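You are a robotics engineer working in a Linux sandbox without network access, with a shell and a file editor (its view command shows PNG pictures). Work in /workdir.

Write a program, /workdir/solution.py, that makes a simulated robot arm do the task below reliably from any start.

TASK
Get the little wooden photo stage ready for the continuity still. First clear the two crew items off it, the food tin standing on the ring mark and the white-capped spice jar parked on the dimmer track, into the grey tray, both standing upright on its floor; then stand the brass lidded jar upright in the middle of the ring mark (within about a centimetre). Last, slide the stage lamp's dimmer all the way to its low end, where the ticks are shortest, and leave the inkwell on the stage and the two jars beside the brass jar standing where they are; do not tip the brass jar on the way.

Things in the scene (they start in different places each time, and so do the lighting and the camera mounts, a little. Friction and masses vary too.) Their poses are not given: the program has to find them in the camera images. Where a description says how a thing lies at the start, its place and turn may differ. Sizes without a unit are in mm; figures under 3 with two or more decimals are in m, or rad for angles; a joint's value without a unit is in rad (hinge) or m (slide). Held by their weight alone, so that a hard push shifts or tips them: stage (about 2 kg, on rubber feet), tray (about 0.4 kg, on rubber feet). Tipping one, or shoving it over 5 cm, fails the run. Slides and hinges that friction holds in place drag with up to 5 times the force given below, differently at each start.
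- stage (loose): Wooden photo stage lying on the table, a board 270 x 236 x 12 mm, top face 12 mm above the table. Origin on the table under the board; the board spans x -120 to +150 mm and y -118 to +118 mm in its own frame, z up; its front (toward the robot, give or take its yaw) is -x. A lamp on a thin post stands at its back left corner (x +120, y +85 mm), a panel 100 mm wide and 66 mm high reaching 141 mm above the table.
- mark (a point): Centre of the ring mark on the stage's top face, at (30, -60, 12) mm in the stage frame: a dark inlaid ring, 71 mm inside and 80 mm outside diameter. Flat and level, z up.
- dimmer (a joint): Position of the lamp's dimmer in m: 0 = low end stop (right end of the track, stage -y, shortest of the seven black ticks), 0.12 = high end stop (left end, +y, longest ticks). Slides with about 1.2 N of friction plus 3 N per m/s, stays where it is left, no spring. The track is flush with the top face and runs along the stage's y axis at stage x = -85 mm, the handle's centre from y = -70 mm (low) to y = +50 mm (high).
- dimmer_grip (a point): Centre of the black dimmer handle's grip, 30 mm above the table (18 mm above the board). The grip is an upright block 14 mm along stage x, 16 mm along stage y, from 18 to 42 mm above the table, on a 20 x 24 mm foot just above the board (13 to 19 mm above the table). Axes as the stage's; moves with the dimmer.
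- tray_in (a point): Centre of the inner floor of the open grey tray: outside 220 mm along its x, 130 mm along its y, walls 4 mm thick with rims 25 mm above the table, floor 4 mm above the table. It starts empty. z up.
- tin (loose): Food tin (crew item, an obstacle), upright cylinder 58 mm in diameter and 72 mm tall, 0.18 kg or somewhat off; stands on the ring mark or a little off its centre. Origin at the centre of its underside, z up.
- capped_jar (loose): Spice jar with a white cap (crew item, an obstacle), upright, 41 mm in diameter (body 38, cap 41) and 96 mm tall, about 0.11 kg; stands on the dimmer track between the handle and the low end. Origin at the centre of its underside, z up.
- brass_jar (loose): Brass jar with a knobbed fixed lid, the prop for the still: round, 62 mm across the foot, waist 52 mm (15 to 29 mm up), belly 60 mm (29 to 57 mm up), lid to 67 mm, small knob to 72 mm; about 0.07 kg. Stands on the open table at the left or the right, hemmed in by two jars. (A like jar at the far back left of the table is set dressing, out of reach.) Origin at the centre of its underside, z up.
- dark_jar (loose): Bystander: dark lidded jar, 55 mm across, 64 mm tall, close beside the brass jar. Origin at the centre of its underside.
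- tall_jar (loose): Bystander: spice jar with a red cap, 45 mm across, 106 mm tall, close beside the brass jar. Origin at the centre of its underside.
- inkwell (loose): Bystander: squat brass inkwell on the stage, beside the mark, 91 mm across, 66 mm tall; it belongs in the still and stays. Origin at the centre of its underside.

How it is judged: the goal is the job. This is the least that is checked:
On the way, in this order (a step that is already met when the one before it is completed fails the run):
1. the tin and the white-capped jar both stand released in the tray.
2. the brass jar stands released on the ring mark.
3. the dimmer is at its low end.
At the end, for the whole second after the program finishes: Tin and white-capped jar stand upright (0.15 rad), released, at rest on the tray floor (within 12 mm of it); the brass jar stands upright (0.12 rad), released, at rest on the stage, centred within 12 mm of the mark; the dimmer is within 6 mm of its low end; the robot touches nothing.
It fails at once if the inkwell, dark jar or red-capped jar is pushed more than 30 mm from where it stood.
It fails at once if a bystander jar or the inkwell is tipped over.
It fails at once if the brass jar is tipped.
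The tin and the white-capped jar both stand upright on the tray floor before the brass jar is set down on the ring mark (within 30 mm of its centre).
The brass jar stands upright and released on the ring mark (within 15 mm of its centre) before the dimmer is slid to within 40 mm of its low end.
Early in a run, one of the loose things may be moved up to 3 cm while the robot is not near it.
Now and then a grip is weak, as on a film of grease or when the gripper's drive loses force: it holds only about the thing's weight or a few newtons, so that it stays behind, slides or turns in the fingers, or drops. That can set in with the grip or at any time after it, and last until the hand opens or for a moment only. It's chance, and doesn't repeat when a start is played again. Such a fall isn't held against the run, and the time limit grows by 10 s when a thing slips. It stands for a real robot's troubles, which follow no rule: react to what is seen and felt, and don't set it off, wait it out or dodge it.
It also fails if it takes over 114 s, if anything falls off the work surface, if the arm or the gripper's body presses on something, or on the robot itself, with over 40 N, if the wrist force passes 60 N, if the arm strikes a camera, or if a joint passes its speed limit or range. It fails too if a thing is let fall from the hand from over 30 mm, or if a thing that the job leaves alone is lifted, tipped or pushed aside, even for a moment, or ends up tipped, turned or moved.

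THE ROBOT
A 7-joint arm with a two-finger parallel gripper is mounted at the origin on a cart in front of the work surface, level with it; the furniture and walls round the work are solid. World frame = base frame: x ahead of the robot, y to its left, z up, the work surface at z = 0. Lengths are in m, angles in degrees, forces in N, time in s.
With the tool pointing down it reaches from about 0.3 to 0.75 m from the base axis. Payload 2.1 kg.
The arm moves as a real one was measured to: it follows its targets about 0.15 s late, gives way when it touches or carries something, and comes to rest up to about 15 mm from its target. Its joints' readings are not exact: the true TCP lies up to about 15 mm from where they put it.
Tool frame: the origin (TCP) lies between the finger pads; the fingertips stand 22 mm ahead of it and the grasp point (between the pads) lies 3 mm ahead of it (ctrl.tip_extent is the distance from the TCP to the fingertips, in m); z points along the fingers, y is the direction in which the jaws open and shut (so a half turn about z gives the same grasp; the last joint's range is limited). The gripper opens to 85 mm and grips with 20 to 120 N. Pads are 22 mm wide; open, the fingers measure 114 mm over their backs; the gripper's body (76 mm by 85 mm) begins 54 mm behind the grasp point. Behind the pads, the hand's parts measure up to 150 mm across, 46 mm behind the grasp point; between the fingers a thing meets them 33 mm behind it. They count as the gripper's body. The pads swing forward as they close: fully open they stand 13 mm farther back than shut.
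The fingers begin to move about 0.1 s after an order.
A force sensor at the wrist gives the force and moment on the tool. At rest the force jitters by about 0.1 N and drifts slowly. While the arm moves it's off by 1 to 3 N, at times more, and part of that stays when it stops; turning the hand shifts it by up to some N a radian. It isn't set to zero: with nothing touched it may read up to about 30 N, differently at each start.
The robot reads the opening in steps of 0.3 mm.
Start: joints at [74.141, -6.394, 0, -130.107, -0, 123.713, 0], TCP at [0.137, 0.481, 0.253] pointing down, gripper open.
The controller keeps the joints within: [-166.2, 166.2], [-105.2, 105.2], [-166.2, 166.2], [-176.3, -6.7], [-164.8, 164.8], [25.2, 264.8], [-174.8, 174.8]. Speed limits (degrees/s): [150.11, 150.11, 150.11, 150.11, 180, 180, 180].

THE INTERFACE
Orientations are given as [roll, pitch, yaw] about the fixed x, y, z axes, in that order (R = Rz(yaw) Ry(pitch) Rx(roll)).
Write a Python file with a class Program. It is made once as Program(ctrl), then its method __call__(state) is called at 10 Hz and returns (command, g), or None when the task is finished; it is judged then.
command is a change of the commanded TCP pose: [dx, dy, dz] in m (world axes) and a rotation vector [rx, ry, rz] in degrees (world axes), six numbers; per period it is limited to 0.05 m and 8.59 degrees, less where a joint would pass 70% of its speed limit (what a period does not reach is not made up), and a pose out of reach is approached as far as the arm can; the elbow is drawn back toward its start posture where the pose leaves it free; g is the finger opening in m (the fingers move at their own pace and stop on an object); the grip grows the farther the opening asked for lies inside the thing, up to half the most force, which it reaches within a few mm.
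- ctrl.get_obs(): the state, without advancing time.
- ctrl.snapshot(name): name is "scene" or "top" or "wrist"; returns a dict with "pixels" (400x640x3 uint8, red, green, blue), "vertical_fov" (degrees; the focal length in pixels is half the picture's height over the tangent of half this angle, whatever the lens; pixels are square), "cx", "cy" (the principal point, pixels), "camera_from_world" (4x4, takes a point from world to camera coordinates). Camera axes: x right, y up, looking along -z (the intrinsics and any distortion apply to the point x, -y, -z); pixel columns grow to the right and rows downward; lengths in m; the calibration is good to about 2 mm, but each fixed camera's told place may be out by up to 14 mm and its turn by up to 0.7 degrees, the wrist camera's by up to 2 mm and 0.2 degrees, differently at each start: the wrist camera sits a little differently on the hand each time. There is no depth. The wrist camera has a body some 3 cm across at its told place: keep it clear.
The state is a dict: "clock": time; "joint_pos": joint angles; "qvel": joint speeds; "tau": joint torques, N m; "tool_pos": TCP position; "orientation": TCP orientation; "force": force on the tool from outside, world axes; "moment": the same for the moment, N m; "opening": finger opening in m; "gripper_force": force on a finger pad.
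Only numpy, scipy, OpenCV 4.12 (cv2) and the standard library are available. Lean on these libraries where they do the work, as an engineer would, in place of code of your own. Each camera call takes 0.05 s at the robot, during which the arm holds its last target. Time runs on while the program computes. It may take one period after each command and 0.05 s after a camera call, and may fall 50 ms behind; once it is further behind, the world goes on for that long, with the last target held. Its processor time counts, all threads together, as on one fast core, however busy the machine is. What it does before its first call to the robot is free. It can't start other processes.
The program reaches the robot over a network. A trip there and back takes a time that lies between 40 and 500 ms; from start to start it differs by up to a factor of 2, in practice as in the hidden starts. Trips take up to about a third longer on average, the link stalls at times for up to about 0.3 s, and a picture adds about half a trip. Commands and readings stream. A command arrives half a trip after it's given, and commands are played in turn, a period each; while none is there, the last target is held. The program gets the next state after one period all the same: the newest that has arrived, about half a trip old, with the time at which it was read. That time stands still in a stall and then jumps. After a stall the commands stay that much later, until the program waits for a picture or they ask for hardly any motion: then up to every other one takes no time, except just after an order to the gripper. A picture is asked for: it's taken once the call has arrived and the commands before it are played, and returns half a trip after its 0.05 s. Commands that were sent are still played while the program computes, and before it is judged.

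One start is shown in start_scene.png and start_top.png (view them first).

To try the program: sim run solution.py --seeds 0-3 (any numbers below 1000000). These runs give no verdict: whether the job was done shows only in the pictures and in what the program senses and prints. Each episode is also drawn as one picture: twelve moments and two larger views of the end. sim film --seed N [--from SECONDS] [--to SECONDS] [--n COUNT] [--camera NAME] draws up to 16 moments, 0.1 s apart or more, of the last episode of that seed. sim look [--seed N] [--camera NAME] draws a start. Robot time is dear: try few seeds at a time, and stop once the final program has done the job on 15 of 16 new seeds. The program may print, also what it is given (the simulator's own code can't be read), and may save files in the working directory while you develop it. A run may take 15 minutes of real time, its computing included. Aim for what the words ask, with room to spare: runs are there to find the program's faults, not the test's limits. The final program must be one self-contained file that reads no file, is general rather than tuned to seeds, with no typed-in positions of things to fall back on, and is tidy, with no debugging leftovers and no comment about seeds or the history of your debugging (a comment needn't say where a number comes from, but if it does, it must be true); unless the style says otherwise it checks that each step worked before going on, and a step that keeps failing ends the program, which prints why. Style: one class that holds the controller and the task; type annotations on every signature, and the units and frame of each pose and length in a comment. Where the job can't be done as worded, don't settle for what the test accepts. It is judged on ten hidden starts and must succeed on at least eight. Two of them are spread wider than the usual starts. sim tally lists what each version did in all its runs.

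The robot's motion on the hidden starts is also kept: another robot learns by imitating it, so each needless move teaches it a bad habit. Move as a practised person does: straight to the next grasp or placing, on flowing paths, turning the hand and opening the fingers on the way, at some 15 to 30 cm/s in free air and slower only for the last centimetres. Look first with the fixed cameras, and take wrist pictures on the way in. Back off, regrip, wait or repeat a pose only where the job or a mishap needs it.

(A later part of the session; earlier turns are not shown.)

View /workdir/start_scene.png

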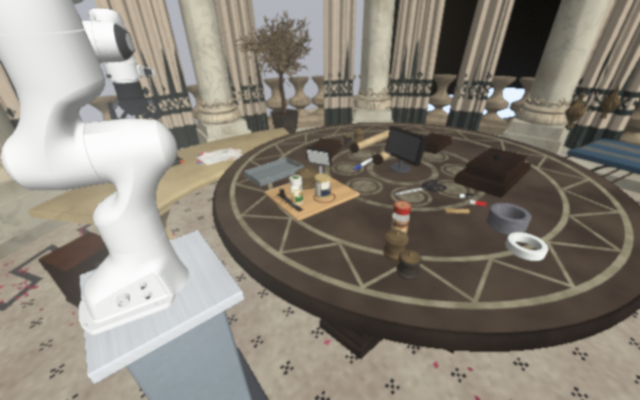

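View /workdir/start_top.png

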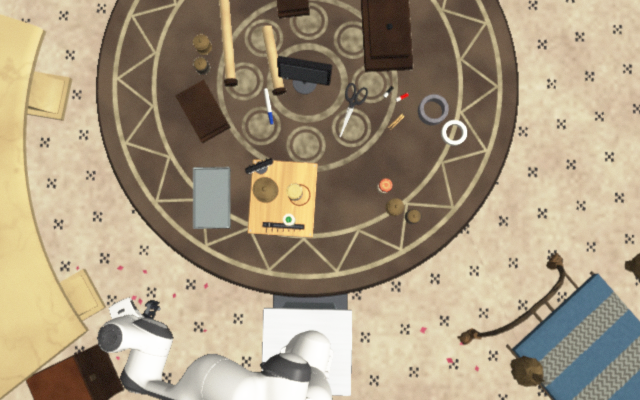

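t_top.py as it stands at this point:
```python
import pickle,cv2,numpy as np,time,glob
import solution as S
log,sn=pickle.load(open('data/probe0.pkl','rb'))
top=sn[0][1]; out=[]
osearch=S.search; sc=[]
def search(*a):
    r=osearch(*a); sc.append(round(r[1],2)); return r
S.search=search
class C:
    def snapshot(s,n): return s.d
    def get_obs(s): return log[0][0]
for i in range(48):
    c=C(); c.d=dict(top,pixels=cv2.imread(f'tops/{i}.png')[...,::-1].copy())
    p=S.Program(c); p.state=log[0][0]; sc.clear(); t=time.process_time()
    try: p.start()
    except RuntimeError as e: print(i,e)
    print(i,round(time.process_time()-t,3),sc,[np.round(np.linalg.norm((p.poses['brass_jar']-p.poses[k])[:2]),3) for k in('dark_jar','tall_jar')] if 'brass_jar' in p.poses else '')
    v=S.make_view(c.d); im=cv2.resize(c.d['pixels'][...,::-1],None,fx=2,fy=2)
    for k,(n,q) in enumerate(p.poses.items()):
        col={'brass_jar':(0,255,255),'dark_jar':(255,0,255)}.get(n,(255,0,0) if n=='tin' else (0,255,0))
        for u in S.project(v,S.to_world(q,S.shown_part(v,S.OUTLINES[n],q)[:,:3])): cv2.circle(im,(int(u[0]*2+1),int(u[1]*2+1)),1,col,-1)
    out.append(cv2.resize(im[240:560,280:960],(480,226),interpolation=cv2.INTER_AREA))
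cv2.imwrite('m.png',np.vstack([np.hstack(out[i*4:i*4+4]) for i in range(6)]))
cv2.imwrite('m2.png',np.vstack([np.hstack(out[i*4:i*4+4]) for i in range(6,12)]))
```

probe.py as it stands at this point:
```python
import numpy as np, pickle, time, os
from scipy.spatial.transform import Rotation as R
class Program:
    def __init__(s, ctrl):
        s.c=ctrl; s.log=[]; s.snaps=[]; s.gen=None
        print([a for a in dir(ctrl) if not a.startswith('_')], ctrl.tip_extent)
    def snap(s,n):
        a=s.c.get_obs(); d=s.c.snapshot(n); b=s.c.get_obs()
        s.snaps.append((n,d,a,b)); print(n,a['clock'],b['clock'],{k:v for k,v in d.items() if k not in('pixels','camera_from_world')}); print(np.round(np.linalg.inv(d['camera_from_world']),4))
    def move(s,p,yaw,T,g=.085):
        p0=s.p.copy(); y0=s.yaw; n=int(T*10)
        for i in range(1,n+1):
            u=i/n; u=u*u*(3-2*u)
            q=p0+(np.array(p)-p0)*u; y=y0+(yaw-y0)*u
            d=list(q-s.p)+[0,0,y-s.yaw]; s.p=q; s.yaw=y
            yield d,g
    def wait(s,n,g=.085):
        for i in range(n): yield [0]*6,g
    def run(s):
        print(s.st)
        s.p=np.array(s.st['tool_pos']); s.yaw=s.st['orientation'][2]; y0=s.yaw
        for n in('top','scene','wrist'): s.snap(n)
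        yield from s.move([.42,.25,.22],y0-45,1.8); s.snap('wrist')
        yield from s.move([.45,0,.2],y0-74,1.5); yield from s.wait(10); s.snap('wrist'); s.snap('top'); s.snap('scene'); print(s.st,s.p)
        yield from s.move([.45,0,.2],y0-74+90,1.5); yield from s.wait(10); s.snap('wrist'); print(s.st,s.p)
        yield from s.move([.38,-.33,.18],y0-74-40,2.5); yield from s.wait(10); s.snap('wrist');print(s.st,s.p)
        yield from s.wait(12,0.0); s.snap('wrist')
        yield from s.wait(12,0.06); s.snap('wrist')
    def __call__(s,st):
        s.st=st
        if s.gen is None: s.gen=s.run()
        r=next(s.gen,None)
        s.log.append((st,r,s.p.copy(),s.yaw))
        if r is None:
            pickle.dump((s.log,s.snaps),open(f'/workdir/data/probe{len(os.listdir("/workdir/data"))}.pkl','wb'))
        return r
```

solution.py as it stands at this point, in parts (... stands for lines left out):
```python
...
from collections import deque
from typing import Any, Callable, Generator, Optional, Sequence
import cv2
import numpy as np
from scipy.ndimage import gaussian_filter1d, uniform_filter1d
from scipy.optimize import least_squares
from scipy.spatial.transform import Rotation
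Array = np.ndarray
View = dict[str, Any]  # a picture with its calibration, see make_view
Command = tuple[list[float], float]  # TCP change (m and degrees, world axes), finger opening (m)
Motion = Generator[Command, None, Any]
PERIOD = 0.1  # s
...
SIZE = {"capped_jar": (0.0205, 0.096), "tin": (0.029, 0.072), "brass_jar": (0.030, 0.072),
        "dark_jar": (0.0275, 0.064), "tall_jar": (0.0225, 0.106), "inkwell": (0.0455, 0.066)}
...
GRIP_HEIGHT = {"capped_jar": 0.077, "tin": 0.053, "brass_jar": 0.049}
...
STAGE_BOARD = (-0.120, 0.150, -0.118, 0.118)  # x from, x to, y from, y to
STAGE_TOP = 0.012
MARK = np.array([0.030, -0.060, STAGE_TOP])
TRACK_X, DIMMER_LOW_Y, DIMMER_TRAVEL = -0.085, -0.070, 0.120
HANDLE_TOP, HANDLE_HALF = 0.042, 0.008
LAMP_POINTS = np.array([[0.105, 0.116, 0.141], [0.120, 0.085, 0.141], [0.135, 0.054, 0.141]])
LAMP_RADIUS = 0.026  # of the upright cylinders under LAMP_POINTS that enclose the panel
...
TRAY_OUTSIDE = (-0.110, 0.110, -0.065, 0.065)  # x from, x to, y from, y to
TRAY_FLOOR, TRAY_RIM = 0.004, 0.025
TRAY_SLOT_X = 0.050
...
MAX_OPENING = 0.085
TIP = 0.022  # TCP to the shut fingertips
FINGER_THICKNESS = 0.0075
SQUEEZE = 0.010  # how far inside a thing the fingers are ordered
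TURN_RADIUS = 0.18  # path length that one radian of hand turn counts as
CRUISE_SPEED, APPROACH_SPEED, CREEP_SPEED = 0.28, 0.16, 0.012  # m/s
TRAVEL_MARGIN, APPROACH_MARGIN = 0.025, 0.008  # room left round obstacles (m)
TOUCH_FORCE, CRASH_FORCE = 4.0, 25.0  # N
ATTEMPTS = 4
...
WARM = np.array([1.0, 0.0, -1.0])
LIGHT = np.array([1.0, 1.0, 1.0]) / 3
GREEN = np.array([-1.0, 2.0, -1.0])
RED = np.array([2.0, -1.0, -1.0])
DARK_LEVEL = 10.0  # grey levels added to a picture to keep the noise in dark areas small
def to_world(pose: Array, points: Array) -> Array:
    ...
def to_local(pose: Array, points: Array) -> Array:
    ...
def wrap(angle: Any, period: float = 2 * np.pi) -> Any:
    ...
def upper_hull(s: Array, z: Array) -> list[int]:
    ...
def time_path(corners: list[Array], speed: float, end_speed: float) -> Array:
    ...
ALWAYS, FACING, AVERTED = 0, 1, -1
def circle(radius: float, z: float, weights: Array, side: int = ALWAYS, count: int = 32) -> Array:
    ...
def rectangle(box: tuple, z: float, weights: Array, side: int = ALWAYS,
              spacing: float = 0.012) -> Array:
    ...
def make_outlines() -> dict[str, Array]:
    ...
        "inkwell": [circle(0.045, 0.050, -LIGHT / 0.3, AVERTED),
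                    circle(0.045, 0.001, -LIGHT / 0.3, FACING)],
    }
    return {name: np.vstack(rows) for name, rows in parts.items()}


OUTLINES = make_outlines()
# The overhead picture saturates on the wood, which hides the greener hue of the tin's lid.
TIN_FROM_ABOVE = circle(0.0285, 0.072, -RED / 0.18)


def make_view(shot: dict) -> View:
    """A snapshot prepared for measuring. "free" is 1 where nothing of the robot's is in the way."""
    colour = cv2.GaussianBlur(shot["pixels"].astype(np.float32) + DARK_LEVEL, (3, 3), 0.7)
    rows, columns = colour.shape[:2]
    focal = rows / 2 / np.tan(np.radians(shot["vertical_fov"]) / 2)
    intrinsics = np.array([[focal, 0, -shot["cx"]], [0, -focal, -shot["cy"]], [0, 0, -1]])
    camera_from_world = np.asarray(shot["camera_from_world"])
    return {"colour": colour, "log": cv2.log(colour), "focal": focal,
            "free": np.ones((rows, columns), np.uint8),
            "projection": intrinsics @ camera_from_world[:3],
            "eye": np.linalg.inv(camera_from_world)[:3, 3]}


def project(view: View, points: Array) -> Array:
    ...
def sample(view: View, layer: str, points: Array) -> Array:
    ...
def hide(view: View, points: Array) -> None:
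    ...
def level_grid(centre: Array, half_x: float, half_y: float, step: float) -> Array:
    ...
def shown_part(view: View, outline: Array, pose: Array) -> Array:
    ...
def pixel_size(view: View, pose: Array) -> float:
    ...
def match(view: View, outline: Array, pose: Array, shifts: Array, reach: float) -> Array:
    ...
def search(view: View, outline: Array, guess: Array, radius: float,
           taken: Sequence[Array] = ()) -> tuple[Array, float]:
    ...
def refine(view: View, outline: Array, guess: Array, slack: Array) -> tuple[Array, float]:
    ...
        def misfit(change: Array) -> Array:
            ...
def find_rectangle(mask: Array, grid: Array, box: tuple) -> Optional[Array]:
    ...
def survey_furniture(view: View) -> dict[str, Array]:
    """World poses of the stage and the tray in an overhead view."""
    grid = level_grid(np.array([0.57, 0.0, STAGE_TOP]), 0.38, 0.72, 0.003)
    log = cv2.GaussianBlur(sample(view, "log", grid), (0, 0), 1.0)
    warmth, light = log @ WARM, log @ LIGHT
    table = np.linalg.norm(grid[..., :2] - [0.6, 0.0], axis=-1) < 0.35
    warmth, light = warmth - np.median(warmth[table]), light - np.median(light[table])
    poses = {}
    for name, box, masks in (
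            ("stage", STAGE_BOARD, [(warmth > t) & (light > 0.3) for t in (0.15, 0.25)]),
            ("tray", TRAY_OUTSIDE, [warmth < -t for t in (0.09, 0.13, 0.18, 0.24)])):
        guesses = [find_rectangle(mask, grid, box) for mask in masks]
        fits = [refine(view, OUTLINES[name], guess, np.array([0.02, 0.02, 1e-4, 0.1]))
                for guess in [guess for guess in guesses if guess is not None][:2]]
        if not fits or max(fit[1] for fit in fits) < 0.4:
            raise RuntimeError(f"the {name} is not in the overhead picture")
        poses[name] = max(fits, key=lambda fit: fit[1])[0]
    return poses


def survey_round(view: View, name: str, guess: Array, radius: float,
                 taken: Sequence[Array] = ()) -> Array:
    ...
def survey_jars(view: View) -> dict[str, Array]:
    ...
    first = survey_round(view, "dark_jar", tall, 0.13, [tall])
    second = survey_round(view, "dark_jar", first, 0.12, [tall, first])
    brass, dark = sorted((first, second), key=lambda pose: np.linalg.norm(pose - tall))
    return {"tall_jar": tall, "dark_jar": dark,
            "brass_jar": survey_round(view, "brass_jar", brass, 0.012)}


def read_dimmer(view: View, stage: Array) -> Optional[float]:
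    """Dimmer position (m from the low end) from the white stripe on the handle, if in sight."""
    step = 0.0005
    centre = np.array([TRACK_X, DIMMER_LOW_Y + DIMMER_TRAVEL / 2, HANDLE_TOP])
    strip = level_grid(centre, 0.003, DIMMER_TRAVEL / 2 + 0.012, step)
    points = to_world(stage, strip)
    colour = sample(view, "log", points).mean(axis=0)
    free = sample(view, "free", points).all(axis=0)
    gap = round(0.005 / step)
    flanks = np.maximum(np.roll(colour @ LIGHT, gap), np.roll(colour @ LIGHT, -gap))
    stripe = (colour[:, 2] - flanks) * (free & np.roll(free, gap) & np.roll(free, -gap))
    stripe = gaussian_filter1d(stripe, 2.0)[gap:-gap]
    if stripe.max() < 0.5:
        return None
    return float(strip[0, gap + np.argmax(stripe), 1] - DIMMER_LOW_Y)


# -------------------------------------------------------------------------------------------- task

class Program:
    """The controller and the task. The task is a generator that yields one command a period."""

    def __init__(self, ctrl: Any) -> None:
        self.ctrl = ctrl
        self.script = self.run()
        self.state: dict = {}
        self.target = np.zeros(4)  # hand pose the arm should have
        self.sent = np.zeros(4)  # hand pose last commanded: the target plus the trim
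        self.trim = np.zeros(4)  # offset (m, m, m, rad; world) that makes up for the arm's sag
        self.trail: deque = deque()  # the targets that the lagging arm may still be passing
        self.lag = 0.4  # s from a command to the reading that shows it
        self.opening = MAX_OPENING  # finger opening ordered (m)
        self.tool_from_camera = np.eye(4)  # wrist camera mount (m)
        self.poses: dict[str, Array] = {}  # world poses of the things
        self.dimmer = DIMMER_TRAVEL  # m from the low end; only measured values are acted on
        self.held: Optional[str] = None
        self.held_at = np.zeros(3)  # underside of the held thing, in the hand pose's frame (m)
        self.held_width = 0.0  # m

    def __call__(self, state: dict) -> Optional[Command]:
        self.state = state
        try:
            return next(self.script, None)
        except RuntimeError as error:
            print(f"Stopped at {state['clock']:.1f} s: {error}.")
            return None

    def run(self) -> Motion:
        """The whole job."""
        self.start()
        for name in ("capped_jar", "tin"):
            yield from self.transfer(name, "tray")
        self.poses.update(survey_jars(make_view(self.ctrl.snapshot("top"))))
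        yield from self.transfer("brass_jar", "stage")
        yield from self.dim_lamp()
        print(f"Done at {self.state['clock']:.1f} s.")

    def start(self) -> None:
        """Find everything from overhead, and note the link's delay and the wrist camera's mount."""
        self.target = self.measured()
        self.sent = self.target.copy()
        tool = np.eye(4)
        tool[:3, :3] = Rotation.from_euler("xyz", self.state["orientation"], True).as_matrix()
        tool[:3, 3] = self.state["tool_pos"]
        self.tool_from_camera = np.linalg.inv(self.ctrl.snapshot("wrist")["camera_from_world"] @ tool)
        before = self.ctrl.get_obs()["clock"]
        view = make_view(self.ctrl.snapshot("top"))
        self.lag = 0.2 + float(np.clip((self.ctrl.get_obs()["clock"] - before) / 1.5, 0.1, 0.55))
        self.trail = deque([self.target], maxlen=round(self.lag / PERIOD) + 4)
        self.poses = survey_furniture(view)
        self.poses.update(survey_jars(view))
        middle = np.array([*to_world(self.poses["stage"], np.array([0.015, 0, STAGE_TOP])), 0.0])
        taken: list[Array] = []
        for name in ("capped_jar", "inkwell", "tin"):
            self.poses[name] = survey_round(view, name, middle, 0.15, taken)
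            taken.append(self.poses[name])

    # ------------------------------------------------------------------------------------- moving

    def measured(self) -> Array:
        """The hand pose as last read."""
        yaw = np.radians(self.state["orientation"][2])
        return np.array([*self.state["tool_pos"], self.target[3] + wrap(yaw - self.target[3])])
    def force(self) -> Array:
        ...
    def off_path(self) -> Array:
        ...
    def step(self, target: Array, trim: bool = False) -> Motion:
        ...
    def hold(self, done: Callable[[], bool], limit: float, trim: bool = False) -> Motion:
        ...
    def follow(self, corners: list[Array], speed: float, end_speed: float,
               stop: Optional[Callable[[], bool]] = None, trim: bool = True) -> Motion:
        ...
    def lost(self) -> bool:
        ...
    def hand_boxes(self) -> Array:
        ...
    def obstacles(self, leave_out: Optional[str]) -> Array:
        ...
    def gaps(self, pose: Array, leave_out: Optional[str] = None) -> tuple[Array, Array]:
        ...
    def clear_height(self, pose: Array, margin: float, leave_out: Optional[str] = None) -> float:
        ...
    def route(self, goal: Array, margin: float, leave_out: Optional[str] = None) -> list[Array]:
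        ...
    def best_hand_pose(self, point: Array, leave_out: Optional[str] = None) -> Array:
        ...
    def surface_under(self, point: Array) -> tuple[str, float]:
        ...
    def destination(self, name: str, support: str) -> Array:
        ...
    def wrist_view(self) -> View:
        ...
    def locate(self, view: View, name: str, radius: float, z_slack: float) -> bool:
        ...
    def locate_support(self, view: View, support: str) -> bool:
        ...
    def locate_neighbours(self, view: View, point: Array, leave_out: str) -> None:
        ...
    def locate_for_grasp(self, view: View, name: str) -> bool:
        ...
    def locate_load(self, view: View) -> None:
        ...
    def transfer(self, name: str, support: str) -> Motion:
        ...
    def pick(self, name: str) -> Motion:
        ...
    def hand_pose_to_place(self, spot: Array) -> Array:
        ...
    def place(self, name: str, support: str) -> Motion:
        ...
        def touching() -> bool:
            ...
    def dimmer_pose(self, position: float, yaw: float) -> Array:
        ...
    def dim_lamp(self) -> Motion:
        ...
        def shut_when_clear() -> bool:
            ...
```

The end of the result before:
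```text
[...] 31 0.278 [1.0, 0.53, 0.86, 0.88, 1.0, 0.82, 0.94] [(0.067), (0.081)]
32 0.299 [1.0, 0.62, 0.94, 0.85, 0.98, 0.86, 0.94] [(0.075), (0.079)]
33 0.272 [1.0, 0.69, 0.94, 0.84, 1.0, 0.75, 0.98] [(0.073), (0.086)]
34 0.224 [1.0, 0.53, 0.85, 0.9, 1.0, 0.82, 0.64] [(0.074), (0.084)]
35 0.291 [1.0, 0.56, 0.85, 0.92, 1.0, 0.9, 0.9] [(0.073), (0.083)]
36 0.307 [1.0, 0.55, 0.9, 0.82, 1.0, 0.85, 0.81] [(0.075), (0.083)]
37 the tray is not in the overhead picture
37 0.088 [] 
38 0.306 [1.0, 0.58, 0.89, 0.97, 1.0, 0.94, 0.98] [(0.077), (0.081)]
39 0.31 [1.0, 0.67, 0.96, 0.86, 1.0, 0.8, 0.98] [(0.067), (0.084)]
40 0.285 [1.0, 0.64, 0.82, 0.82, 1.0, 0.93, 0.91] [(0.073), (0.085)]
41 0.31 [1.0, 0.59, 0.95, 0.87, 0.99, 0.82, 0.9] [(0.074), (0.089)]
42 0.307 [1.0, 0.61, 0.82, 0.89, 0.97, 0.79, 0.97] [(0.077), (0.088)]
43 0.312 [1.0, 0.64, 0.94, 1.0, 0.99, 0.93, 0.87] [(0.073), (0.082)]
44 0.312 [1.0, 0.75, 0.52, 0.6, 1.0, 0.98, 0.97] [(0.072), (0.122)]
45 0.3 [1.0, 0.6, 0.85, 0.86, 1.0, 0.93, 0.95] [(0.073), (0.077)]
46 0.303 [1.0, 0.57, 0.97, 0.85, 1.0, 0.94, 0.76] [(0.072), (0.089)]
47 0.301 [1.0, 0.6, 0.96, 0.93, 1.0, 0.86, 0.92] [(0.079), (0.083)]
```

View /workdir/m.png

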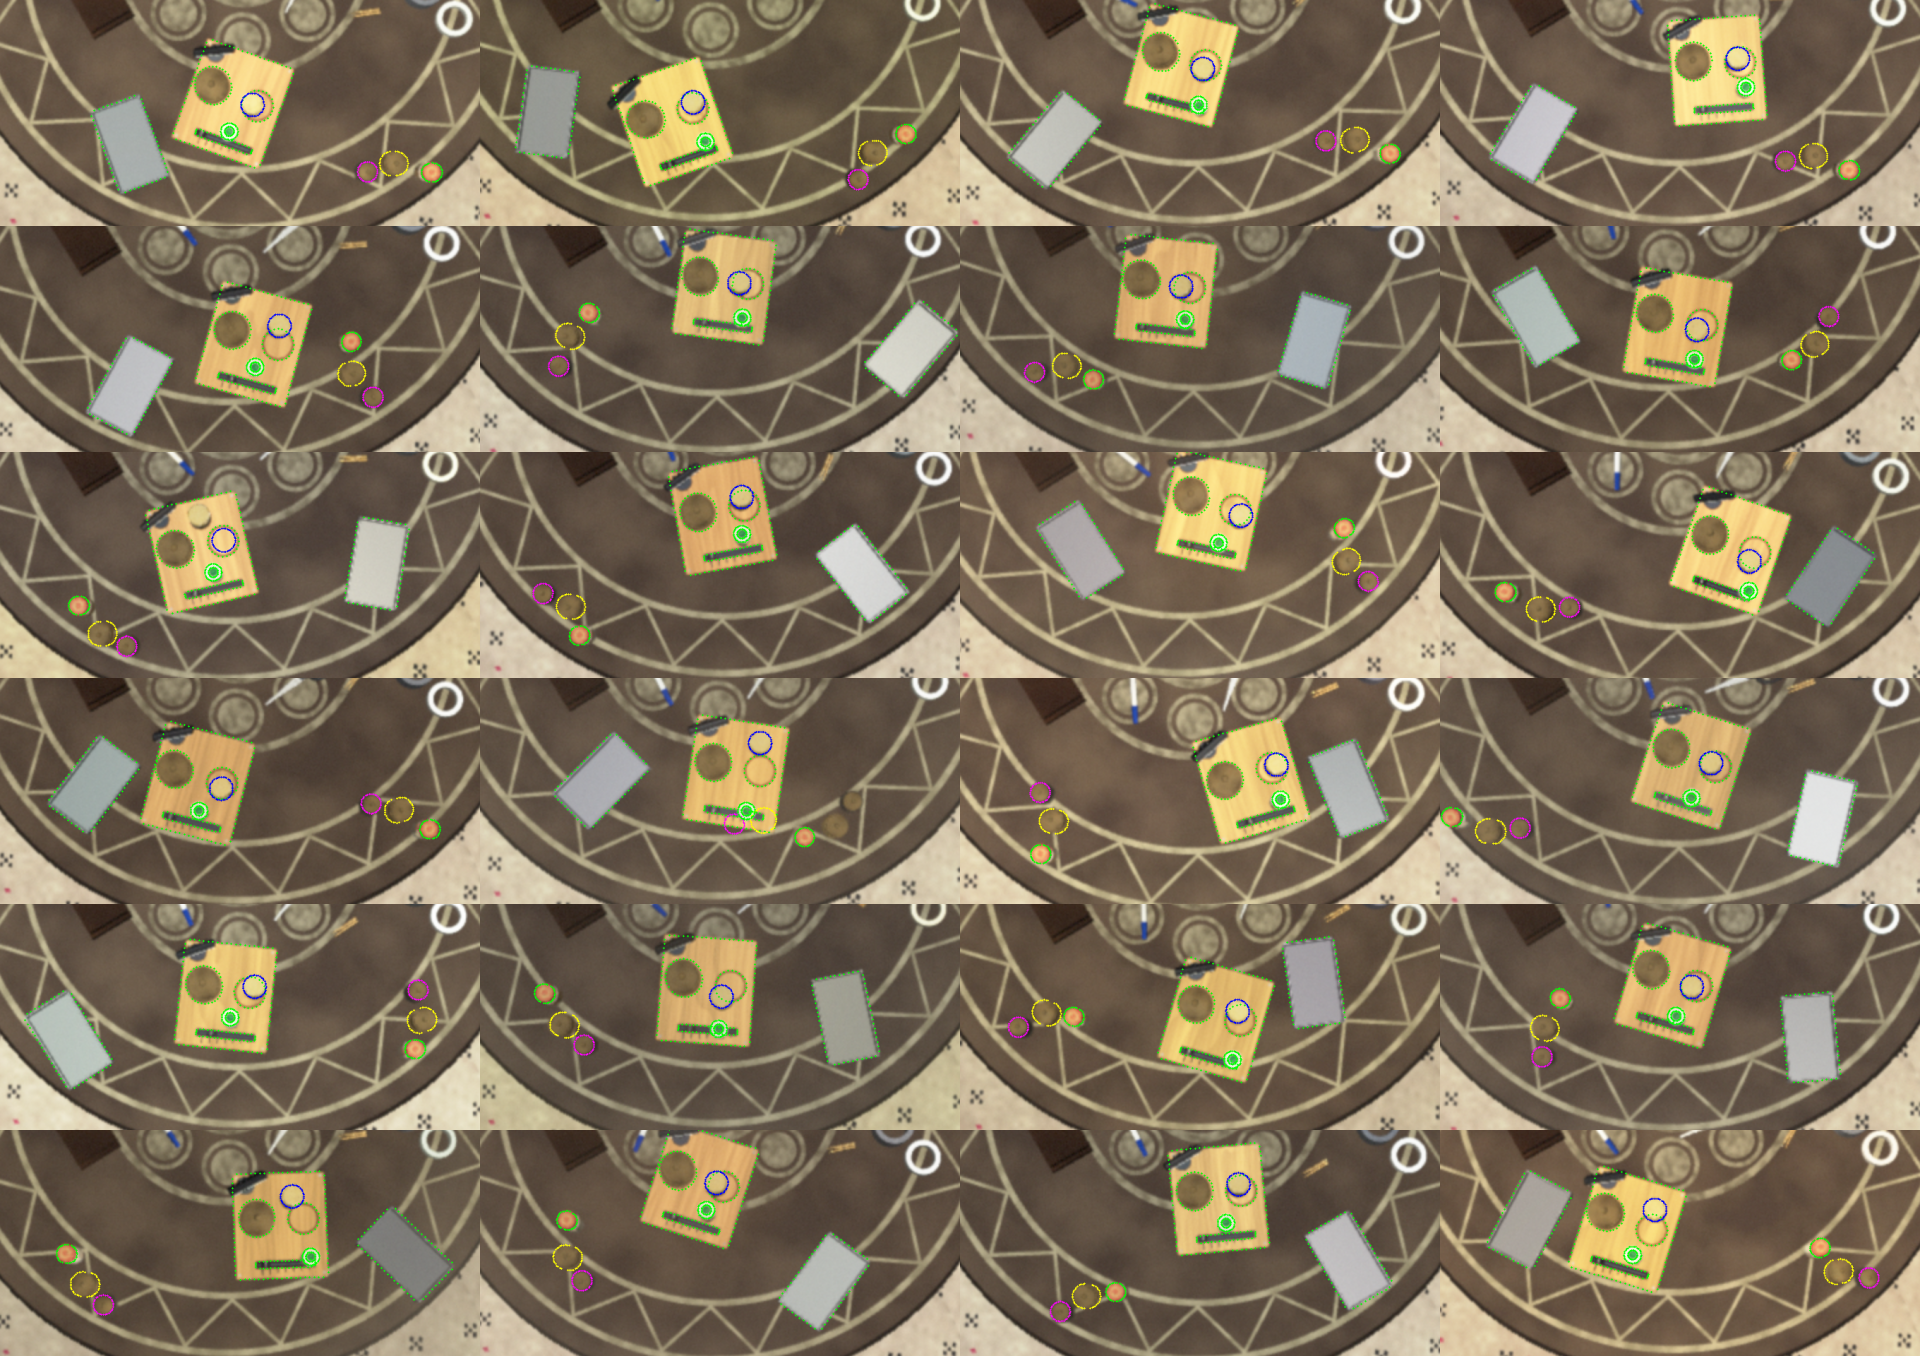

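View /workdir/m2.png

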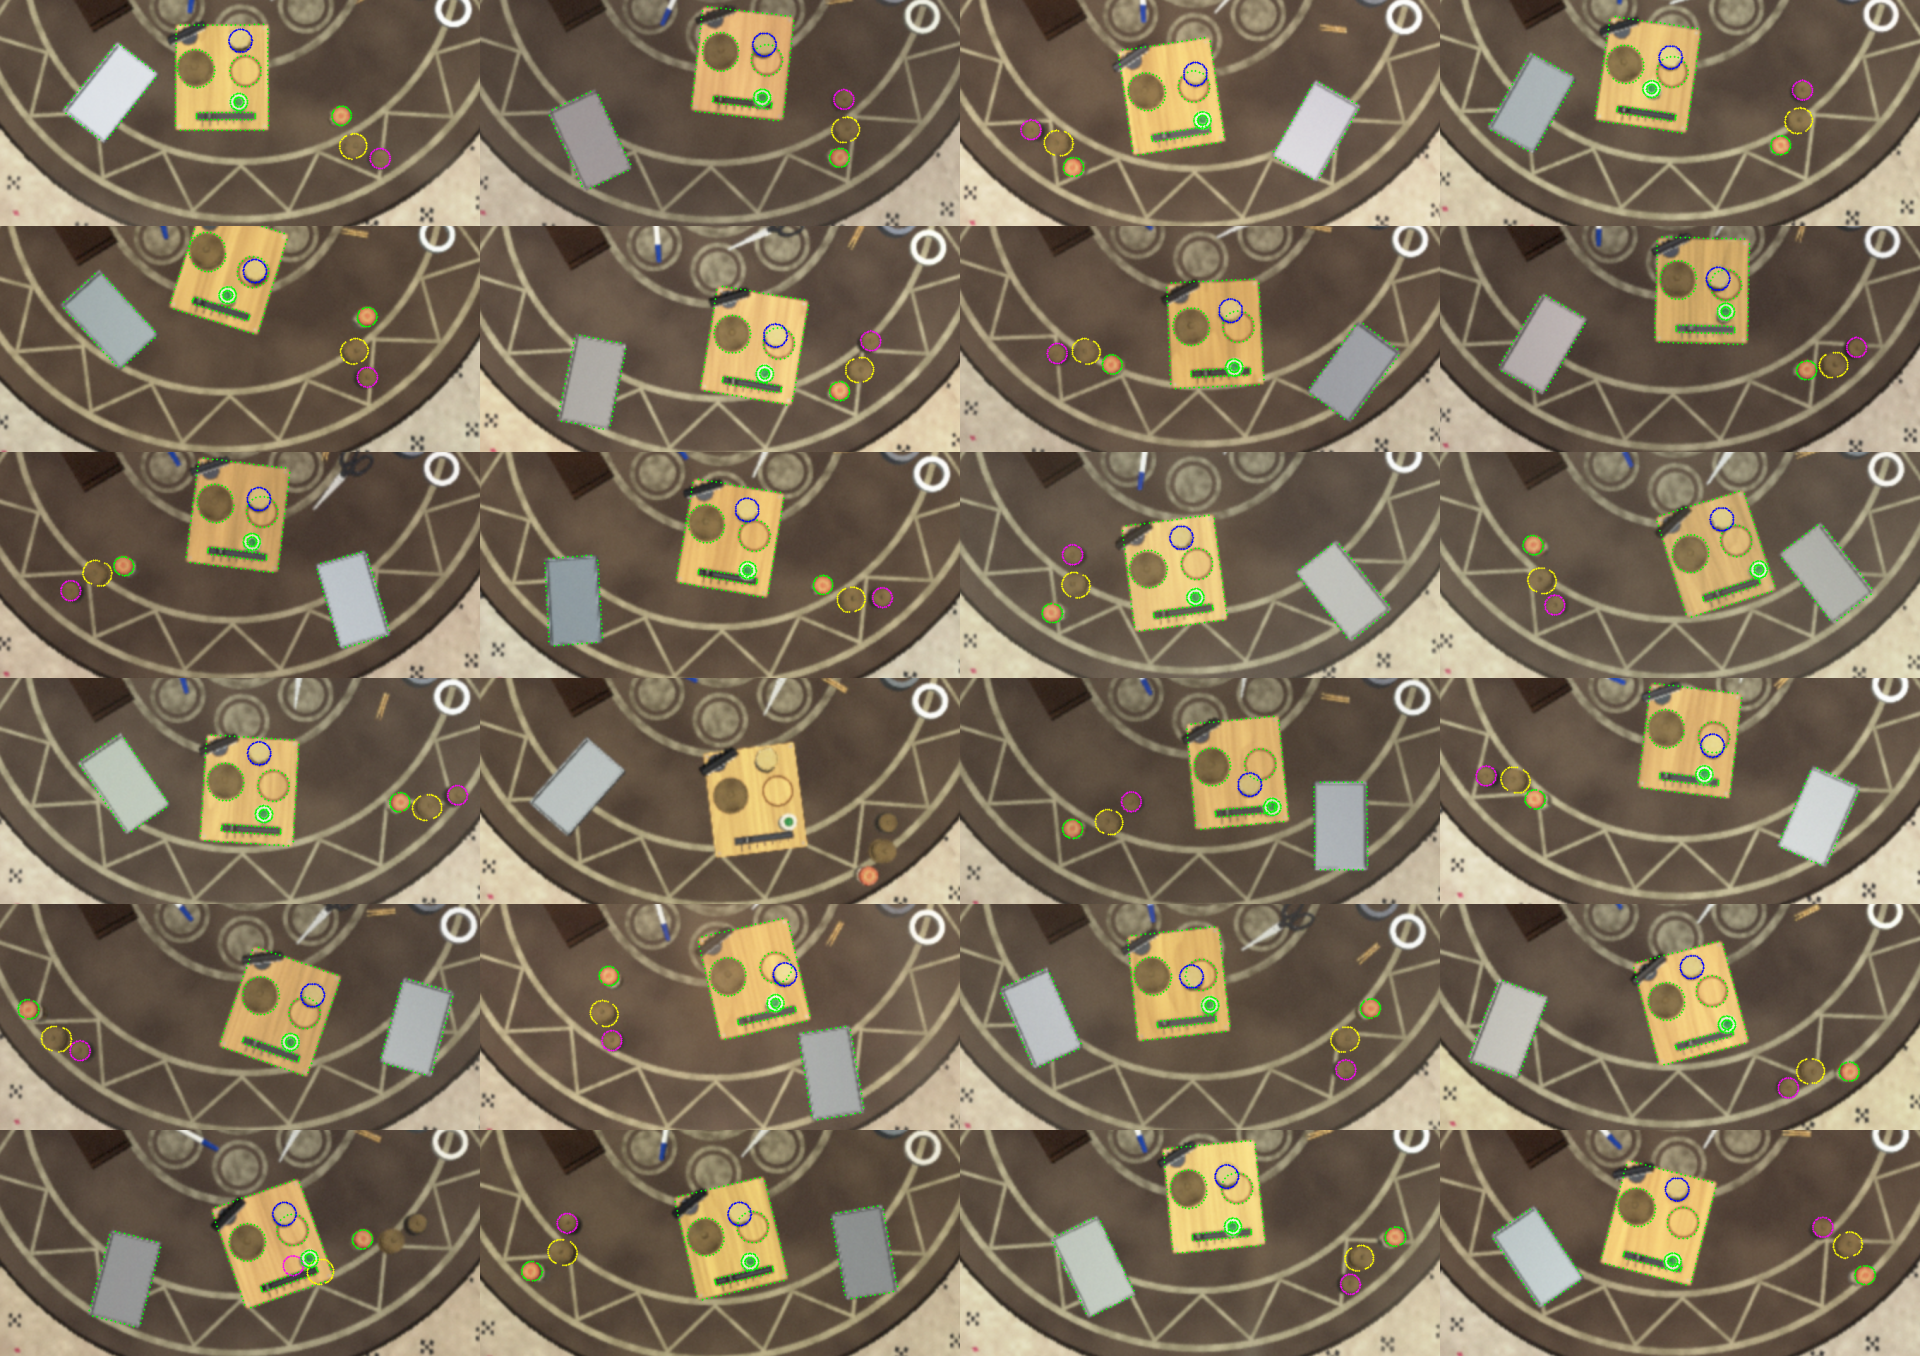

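```bash
cd /workdir; cat > ed.py <<'E'
class Ed:
    def __enter__(s): s.s=open('/workdir/solution.py').read(); return s
    def rep(s,a,b):
        assert s.s.count(a)==1,(s.s.count(a),a)
        s.s=s.s.replace(a,b)
    def cut(s,a,b,new):
        i=s.s.index(a); j=s.s.index(b,i) if b else len(s.s); s.s=s.s[:i]+new+s.s[j:]
    def __exit__(s,t,*a):
        if t is None: open('/workdir/solution.py','w').write(s.s)
E
python3 - <<'E'
from ed import Ed
with Ed() as e:
    e.cut("# The overhead picture saturates","\n\ndef make_view","")
    e.cut("        guesses = [find_rect","def read_dimmer",'''        guesses = (find_rectangle(mask, grid, box) for mask in masks)
        guess = next((guess for guess in guesses if guess is not None), None)
        if guess is None:
            raise RuntimeError(f"the {name} is not in the overhead picture")
        poses[name] = refine(view, OUTLINES[name], guess, np.array([0.01, 0.01, 1e-4, 0.05]))[0]
    return poses


def survey_round(view: View, name: str, guess: Array, radius: float,
                 taken: Sequence[Array] = ()) -> Array:
    """World pose of a round thing within `radius` (m) of `guess` in an overhead view."""
    pose, score = search(view, OUTLINES[name], guess, radius, taken)
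    if score < 0.35:
        raise RuntimeError(f"the {name} is not in the overhead picture")
    return pose


def survey_stage(view: View, stage: Array) -> dict[str, Array]:
    """World poses of the three things on the stage in an overhead view."""
    centre = np.array([(STAGE_BOARD[0] + STAGE_BOARD[1]) / 2, 0.0, STAGE_TOP])
    middle = np.array([*to_world(stage, centre), 0.0])
    capped = survey_round(view, "capped_jar", middle, 0.16)
    inkwell = survey_round(view, "inkwell", middle, 0.12, [capped])
    # From overhead the tin's lid has no clear edge: it is a patch as light as the wood but less red.
    grid = to_world(stage, level_grid(centre + [0, 0, SIZE["tin"][1]], 0.135, 0.118, 0.003))
    log = sample(view, "log", grid)
    redness, light = log @ RED, log @ LIGHT
    lid = np.clip(np.median(redness) - redness, 0, 0.3) * (light > np.median(light) - 0.25)
    lid[np.linalg.norm(grid[..., :2] - capped[:2], axis=-1) < 0.028] = 0.0
    disc = cv2.getStructuringElement(cv2.MORPH_ELLIPSE, (17, 17)).astype(float)
    lid = cv2.filter2D(lid, -1, disc / disc.sum(), borderType=cv2.BORDER_CONSTANT)
    spot = grid[np.unravel_index(np.argmax(lid), lid.shape)]
    return {"capped_jar": capped, "inkwell": inkwell, "tin": np.array([*spot[:2], middle[2], 0.0])}


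def survey_jars(view: View, stage: Array) -> dict[str, Array]:
    """World poses of the red-capped jar, the brass jar next to it and the dark jar beyond."""
    view = dict(view, free=view["free"].copy())
    hide(view, to_world(stage, rectangle(STAGE_BOARD, STAGE_TOP, WARM, spacing=0.005)[:, :3]))
    grid = level_grid(np.array([0.45, 0.0, SIZE["tall_jar"][1]]), 0.30, 0.72, 0.004)
    redness = cv2.blur(sample(view, "log", grid) @ (RED - WARM + 0.3 * LIGHT), (9, 9))
    redness[np.linalg.norm(grid[..., :2], axis=-1) > 0.82] = 0.0
    spot = grid[np.unravel_index(np.argmax(redness), redness.shape)]
    tall = survey_round(view, "tall_jar", np.array([*spot[:2], 0.0, 0.0]), 0.012)
    brass = survey_round(view, "brass_jar", tall, 0.125, [tall])
    dark = survey_round(view, "dark_jar", brass, 0.12, [tall, brass])
    return {"tall_jar": tall, "brass_jar": brass, "dark_jar": dark}


''')
    e.cut("        self.poses.update(survey_jars(view))","    # ------------------------------------------------------------------------------------- moving",'''        self.poses.update(survey_stage(view, self.poses["stage"]))
        self.poses.update(survey_jars(view, self.poses["stage"]))

''')
    e.rep('survey_jars(make_view(self.ctrl.snapshot("top")))','survey_jars(make_view(self.ctrl.snapshot("top")), self.poses["stage"])')
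E
OMP_NUM_THREADS=1 python3 t_top.py | sed 's/np.float64//g'
cat > devtail.py <<'E'

import pickle as _pk, os as _os, time as _t
_P=Program
_LOG={'steps':[],'shots':[],'ev':[]}
_s0,_r0=search,refine
def _nm(o):
    return next((k for k,v in OUTLINES.items() if v is o),'?')
def search(view,outline,guess,radius,*a):
    r=_s0(view,outline,guess,radius,*a); _LOG['ev'].append(('search',len(_LOG['shots'])-1,_nm(outline),guess.copy(),r[0].copy(),r[1],radius)); return r
def refine(view,outline,guess,slack):
    r=_r0(view,outline,guess,slack); _LOG['ev'].append(('refine',len(_LOG['shots'])-1,_nm(outline),guess.copy(),r[0].copy(),r[1],np.packbits(view['free']))); return r
class _C:
    def __init__(s,c,p): s.c=c; s.p=p
    def get_obs(s): return s.c.get_obs()
    def snapshot(s,n):
        d=s.c.snapshot(n); _LOG['shots'].append((n,d,s.c.get_obs(),{k:v.copy() for k,v in s.p.poses.items()},s.p.held,s.p.held_at.copy())); return d
class Program(_P):
    def __init__(s,c): super().__init__(_C(c,s))
    def __call__(s,st):
        t=_t.process_time()
        try: r=super().__call__(st)
        except Exception:
            import traceback; print(traceback.format_exc()); r=None
        g=s.script; names=[]
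        while g is not None and getattr(g,'gi_frame',None): names.append(g.gi_frame.f_code.co_name); g=g.gi_yieldfrom
        _LOG['steps'].append((st,s.target.copy(),s.trim.copy(),s.opening,'/'.join(names[1:-1]),_t.process_time()-t))
        if r is None:
            n=len([f for f in _os.listdir('/workdir/data') if f.startswith('run')]); 
            while True:
                try: f=open(f'/workdir/data/run{n}.pkl','xb'); break
                except FileExistsError: n+=1
            _LOG['mount']=s.tool_from_camera
            _pk.dump(_LOG,f); f.close(); print('log',n,'lag',round(s.lag,2))
        return r
E
cat > show.py <<'E'
import pickle,sys,cv2,numpy as np
import solution as S
np.set_printoptions(precision=1,suppress=True,linewidth=200)
L=pickle.load(open(f'data/run{sys.argv[1]}.pkl','rb'))
if len(sys.argv)>2:
  for st,tg,tr,g,nm,cpu in L['steps']:
    if float(sys.argv[2])<=st['clock']<=float(sys.argv[3]): print(f"{st['clock']:.2f}",tg[:3]*1000,f"{np.degrees(tg[3]):.0f}",(st['tool_pos']-tg[:3])*1000,'trim',tr[:3]*1000,'F',st['force'],f"{g*1000:.0f} {st['opening']*1000:.1f} {st['gripper_force']:.0f}",nm,f"{cpu:.2f}" if cpu>.03 else '')
  sys.exit()
ims=[]
for i,(n,d,st,*_) in enumerate(L['shots']):
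    if i==0: continue
    v=S.make_view(d); im=d['pixels'][...,::-1].copy(); m=None; sc=None
    for e in L['ev']:
        if e[1]!=i: continue
        if e[0]=='search': sc=e
        if e[0]=='refine' and n=='wrist': 
            m=np.unpackbits(e[6]).reshape(400,640)
            print(i,f"{st['clock']:.1f}",e[2],'pos',e[4][:3]*1000,f"{np.degrees(e[4][3]):.1f}",'moved',(e[4]-sc[3])[:3]*1000,f"score {sc[5]:.2f} agree {e[5]:.2f}")
        if (e[0]=='refine' or n=='top') and e[2] in S.OUTLINES:
            for u in S.project(v,S.to_world(e[4],S.shown_part(v,S.OUTLINES[e[2]],e[4])[:,:3])):
                if abs(u).max()<2000: cv2.circle(im,(int(round(u[0])),int(round(u[1]))),1,(0,255,0) if e[5]>.5 else (0,0,255),-1)
    if m is not None: cv2.drawContours(im,cv2.findContours(1-m,cv2.RETR_LIST,1)[0],-1,(255,255,0),1)
    cv2.putText(im,f"{i} t={st['clock']:.1f}",(5,20),0,.6,(0,255,255),2); ims.append(im)
ims=[im for im,s in zip(ims,L['shots'][1:]) if s[0]=='wrist']
while len(ims)%3: ims.append(ims[0]*0)
cv2.imwrite('m.png',np.vstack([np.hstack(ims[i:i+3]) for i in range(0,len(ims),3)]))
E
cat solution.py devtail.py > dev.py; sim run dev.py --seeds 1
```

View /workdir/m2.png

```text
0 0.236 [1.0, 0.81, 1.0, 0.91, 0.88] [(0.071), (0.081)]
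1 0.212 [1.0, 0.85, 1.0, 1.0, 1.0] [(0.079), (0.079)]
2 0.214 [0.98, 0.84, 1.0, 0.99, 0.95] [(0.076), (0.083)]
3 0.204 [1.0, 0.97, 1.0, 0.94, 0.9] [(0.074), (0.084)]
4 0.205 [1.0, 0.89, 1.0, 0.96, 0.98] [(0.076), (0.077)]
5 0.191 [1.0, 0.78, 1.0, 0.96, 0.9] [(0.076), (0.084)]
6 0.2 [1.0, 0.8, 1.0, 0.86, 0.93] [(0.075), (0.087)]
7 0.206 [1.0, 0.95, 1.0, 0.95, 0.98] [(0.072), (0.083)]
8 0.196 [1.0, 0.86, 1.0, 1.0, 0.92] [(0.073), (0.08)]
9 0.201 [1.0, 0.92, 1.0, 0.96, 0.87] [(0.069), (0.08)]
10 0.191 [0.97, 0.85, 1.0, 0.92, 0.96] [(0.073), (0.078)]
11 0.252 [1.0, 0.98, 1.0, 0.96, 0.94] [(0.075), (0.085)]
12 0.21 [1.0, 0.7, 1.0, 0.87, 0.86] [(0.074), (0.078)]
13 0.206 [0.97, 0.93, 1.0, 0.92, 0.96] [(0.074), (0.088)]
14 0.212 [1.0, 0.91, 1.0, 0.98, 0.98] [(0.075), (0.083)]
15 0.195 [1.0, 0.92, 1.0, 0.85, 0.84] [(0.082), (0.082)]
16 0.198 [0.99, 0.81, 1.0, 0.95, 0.93] [(0.074), (0.082)]
17 0.199 [1.0, 0.9, 1.0, 0.98, 0.97] [(0.078), (0.077)]
18 0.205 [1.0, 0.85, 1.0, 0.8, 0.95] [(0.075), (0.083)]
19 0.198 [1.0, 0.76, 1.0, 0.93, 0.88] [(0.075), (0.082)]
20 0.197 [1.0, 0.93, 1.0, 0.95, 0.89] [(0.076), (0.079)]
21 0.203 [1.0, 0.78, 1.0, 0.86, 0.82] [(0.072), (0.087)]
22 0.199 [1.0, 0.9, 1.0, 0.98, 0.97] [(0.071), (0.082)]
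23 0.199 [1.0, 0.69, 1.0, 0.97, 0.92] [(0.073), (0.078)]
24 0.193 [1.0, 0.76, 1.0, 0.91, 0.88] [(0.072), (0.082)]
25 0.204 [1.0, 0.98, 1.0, 0.88, 0.87] [(0.073), (0.079)]
26 0.205 [1.0, 0.81, 1.0, 0.91, 0.94] [(0.069), (0.076)]
27 0.2 [0.99, 0.73, 1.0, 0.95, 0.92] [(0.073), (0.085)]
28 0.191 [1.0, 0.76, 1.0, 0.95, 0.98] [(0.072), (0.082)]
29 0.202 [1.0, 0.91, 1.0, 0.98, 0.97] [(0.074), (0.082)]
30 0.19 [0.99, 0.9, 1.0, 0.84, 0.87] [(0.069), (0.083)]
31 0.2 [1.0, 0.83, 0.99, 0.86, 0.94] [(0.07), (0.077)]
32 0.19 [0.99, 0.85, 1.0, 0.87, 0.97] [(0.075), (0.083)]
33 0.191 [1.0, 0.73, 1.0, 0.85, 0.97] [(0.071), (0.085)]
34 0.185 [1.0, 0.85, 1.0, 0.93, 0.83] [(0.073), (0.082)]
35 0.192 [1.0, 0.87, 1.0, 0.91, 0.83] [(0.075), (0.08)]
36 0.2 [1.0, 0.89, 1.0, 0.82, 0.93] [(0.073), (0.083)]
37 0.191 [0.98, 0.94, 1.0, 0.95, 0.94] [(0.069), (0.08)]
38 0.195 [1.0, 0.93, 1.0, 0.99, 0.88] [(0.075), (0.078)]
39 0.196 [1.0, 0.76, 1.0, 0.84, 0.99] [(0.066), (0.086)]
40 0.187 [1.0, 0.94, 1.0, 0.8, 0.77] [(0.072), (0.083)]
41 0.199 [1.0, 0.84, 1.0, 0.87, 0.91] [(0.072), (0.09)]
42 0.191 [1.0, 0.78, 1.0, 0.88, 0.87] [(0.078), (0.087)]
43 0.191 [1.0, 0.95, 1.0, 0.98, 0.93] [(0.074), (0.078)]
44 0.16 [1.0, 0.95, 1.0, 0.93, 0.98] [(0.075), (0.083)]
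45 0.171 [1.0, 0.9, 1.0, 0.85, 0.9] [(0.075), (0.079)]
46 0.16 [1.0, 0.93, 1.0, 0.97, 0.89] [(0.074), (0.086)]
47 0.157 [1.0, 0.85, 1.0, 0.96, 0.96] [(0.077), (0.085)]
seed 1: ran (18.86 s, 0.12 s of it while the program computed)
  peaks (forces smoothed over 0.04 s; joint_speed as a share of its limit): {'wrist_N': 6.56, 'joint_speed': 0.27}
  printed:
    15.2 s: the tin is not in its place yet.
    16.0 s: the tin is not in its place yet.
    16.7 s: the tin is not in its place yet.
    17.4 s: the tin is not in its place yet.
    Stopped at 17.0 s: the tin could not be stood on the tray.
    log 0 lag 0.43
seed 1 drawn, picture: /workdir/pics/film_2_1.png
1 run
```

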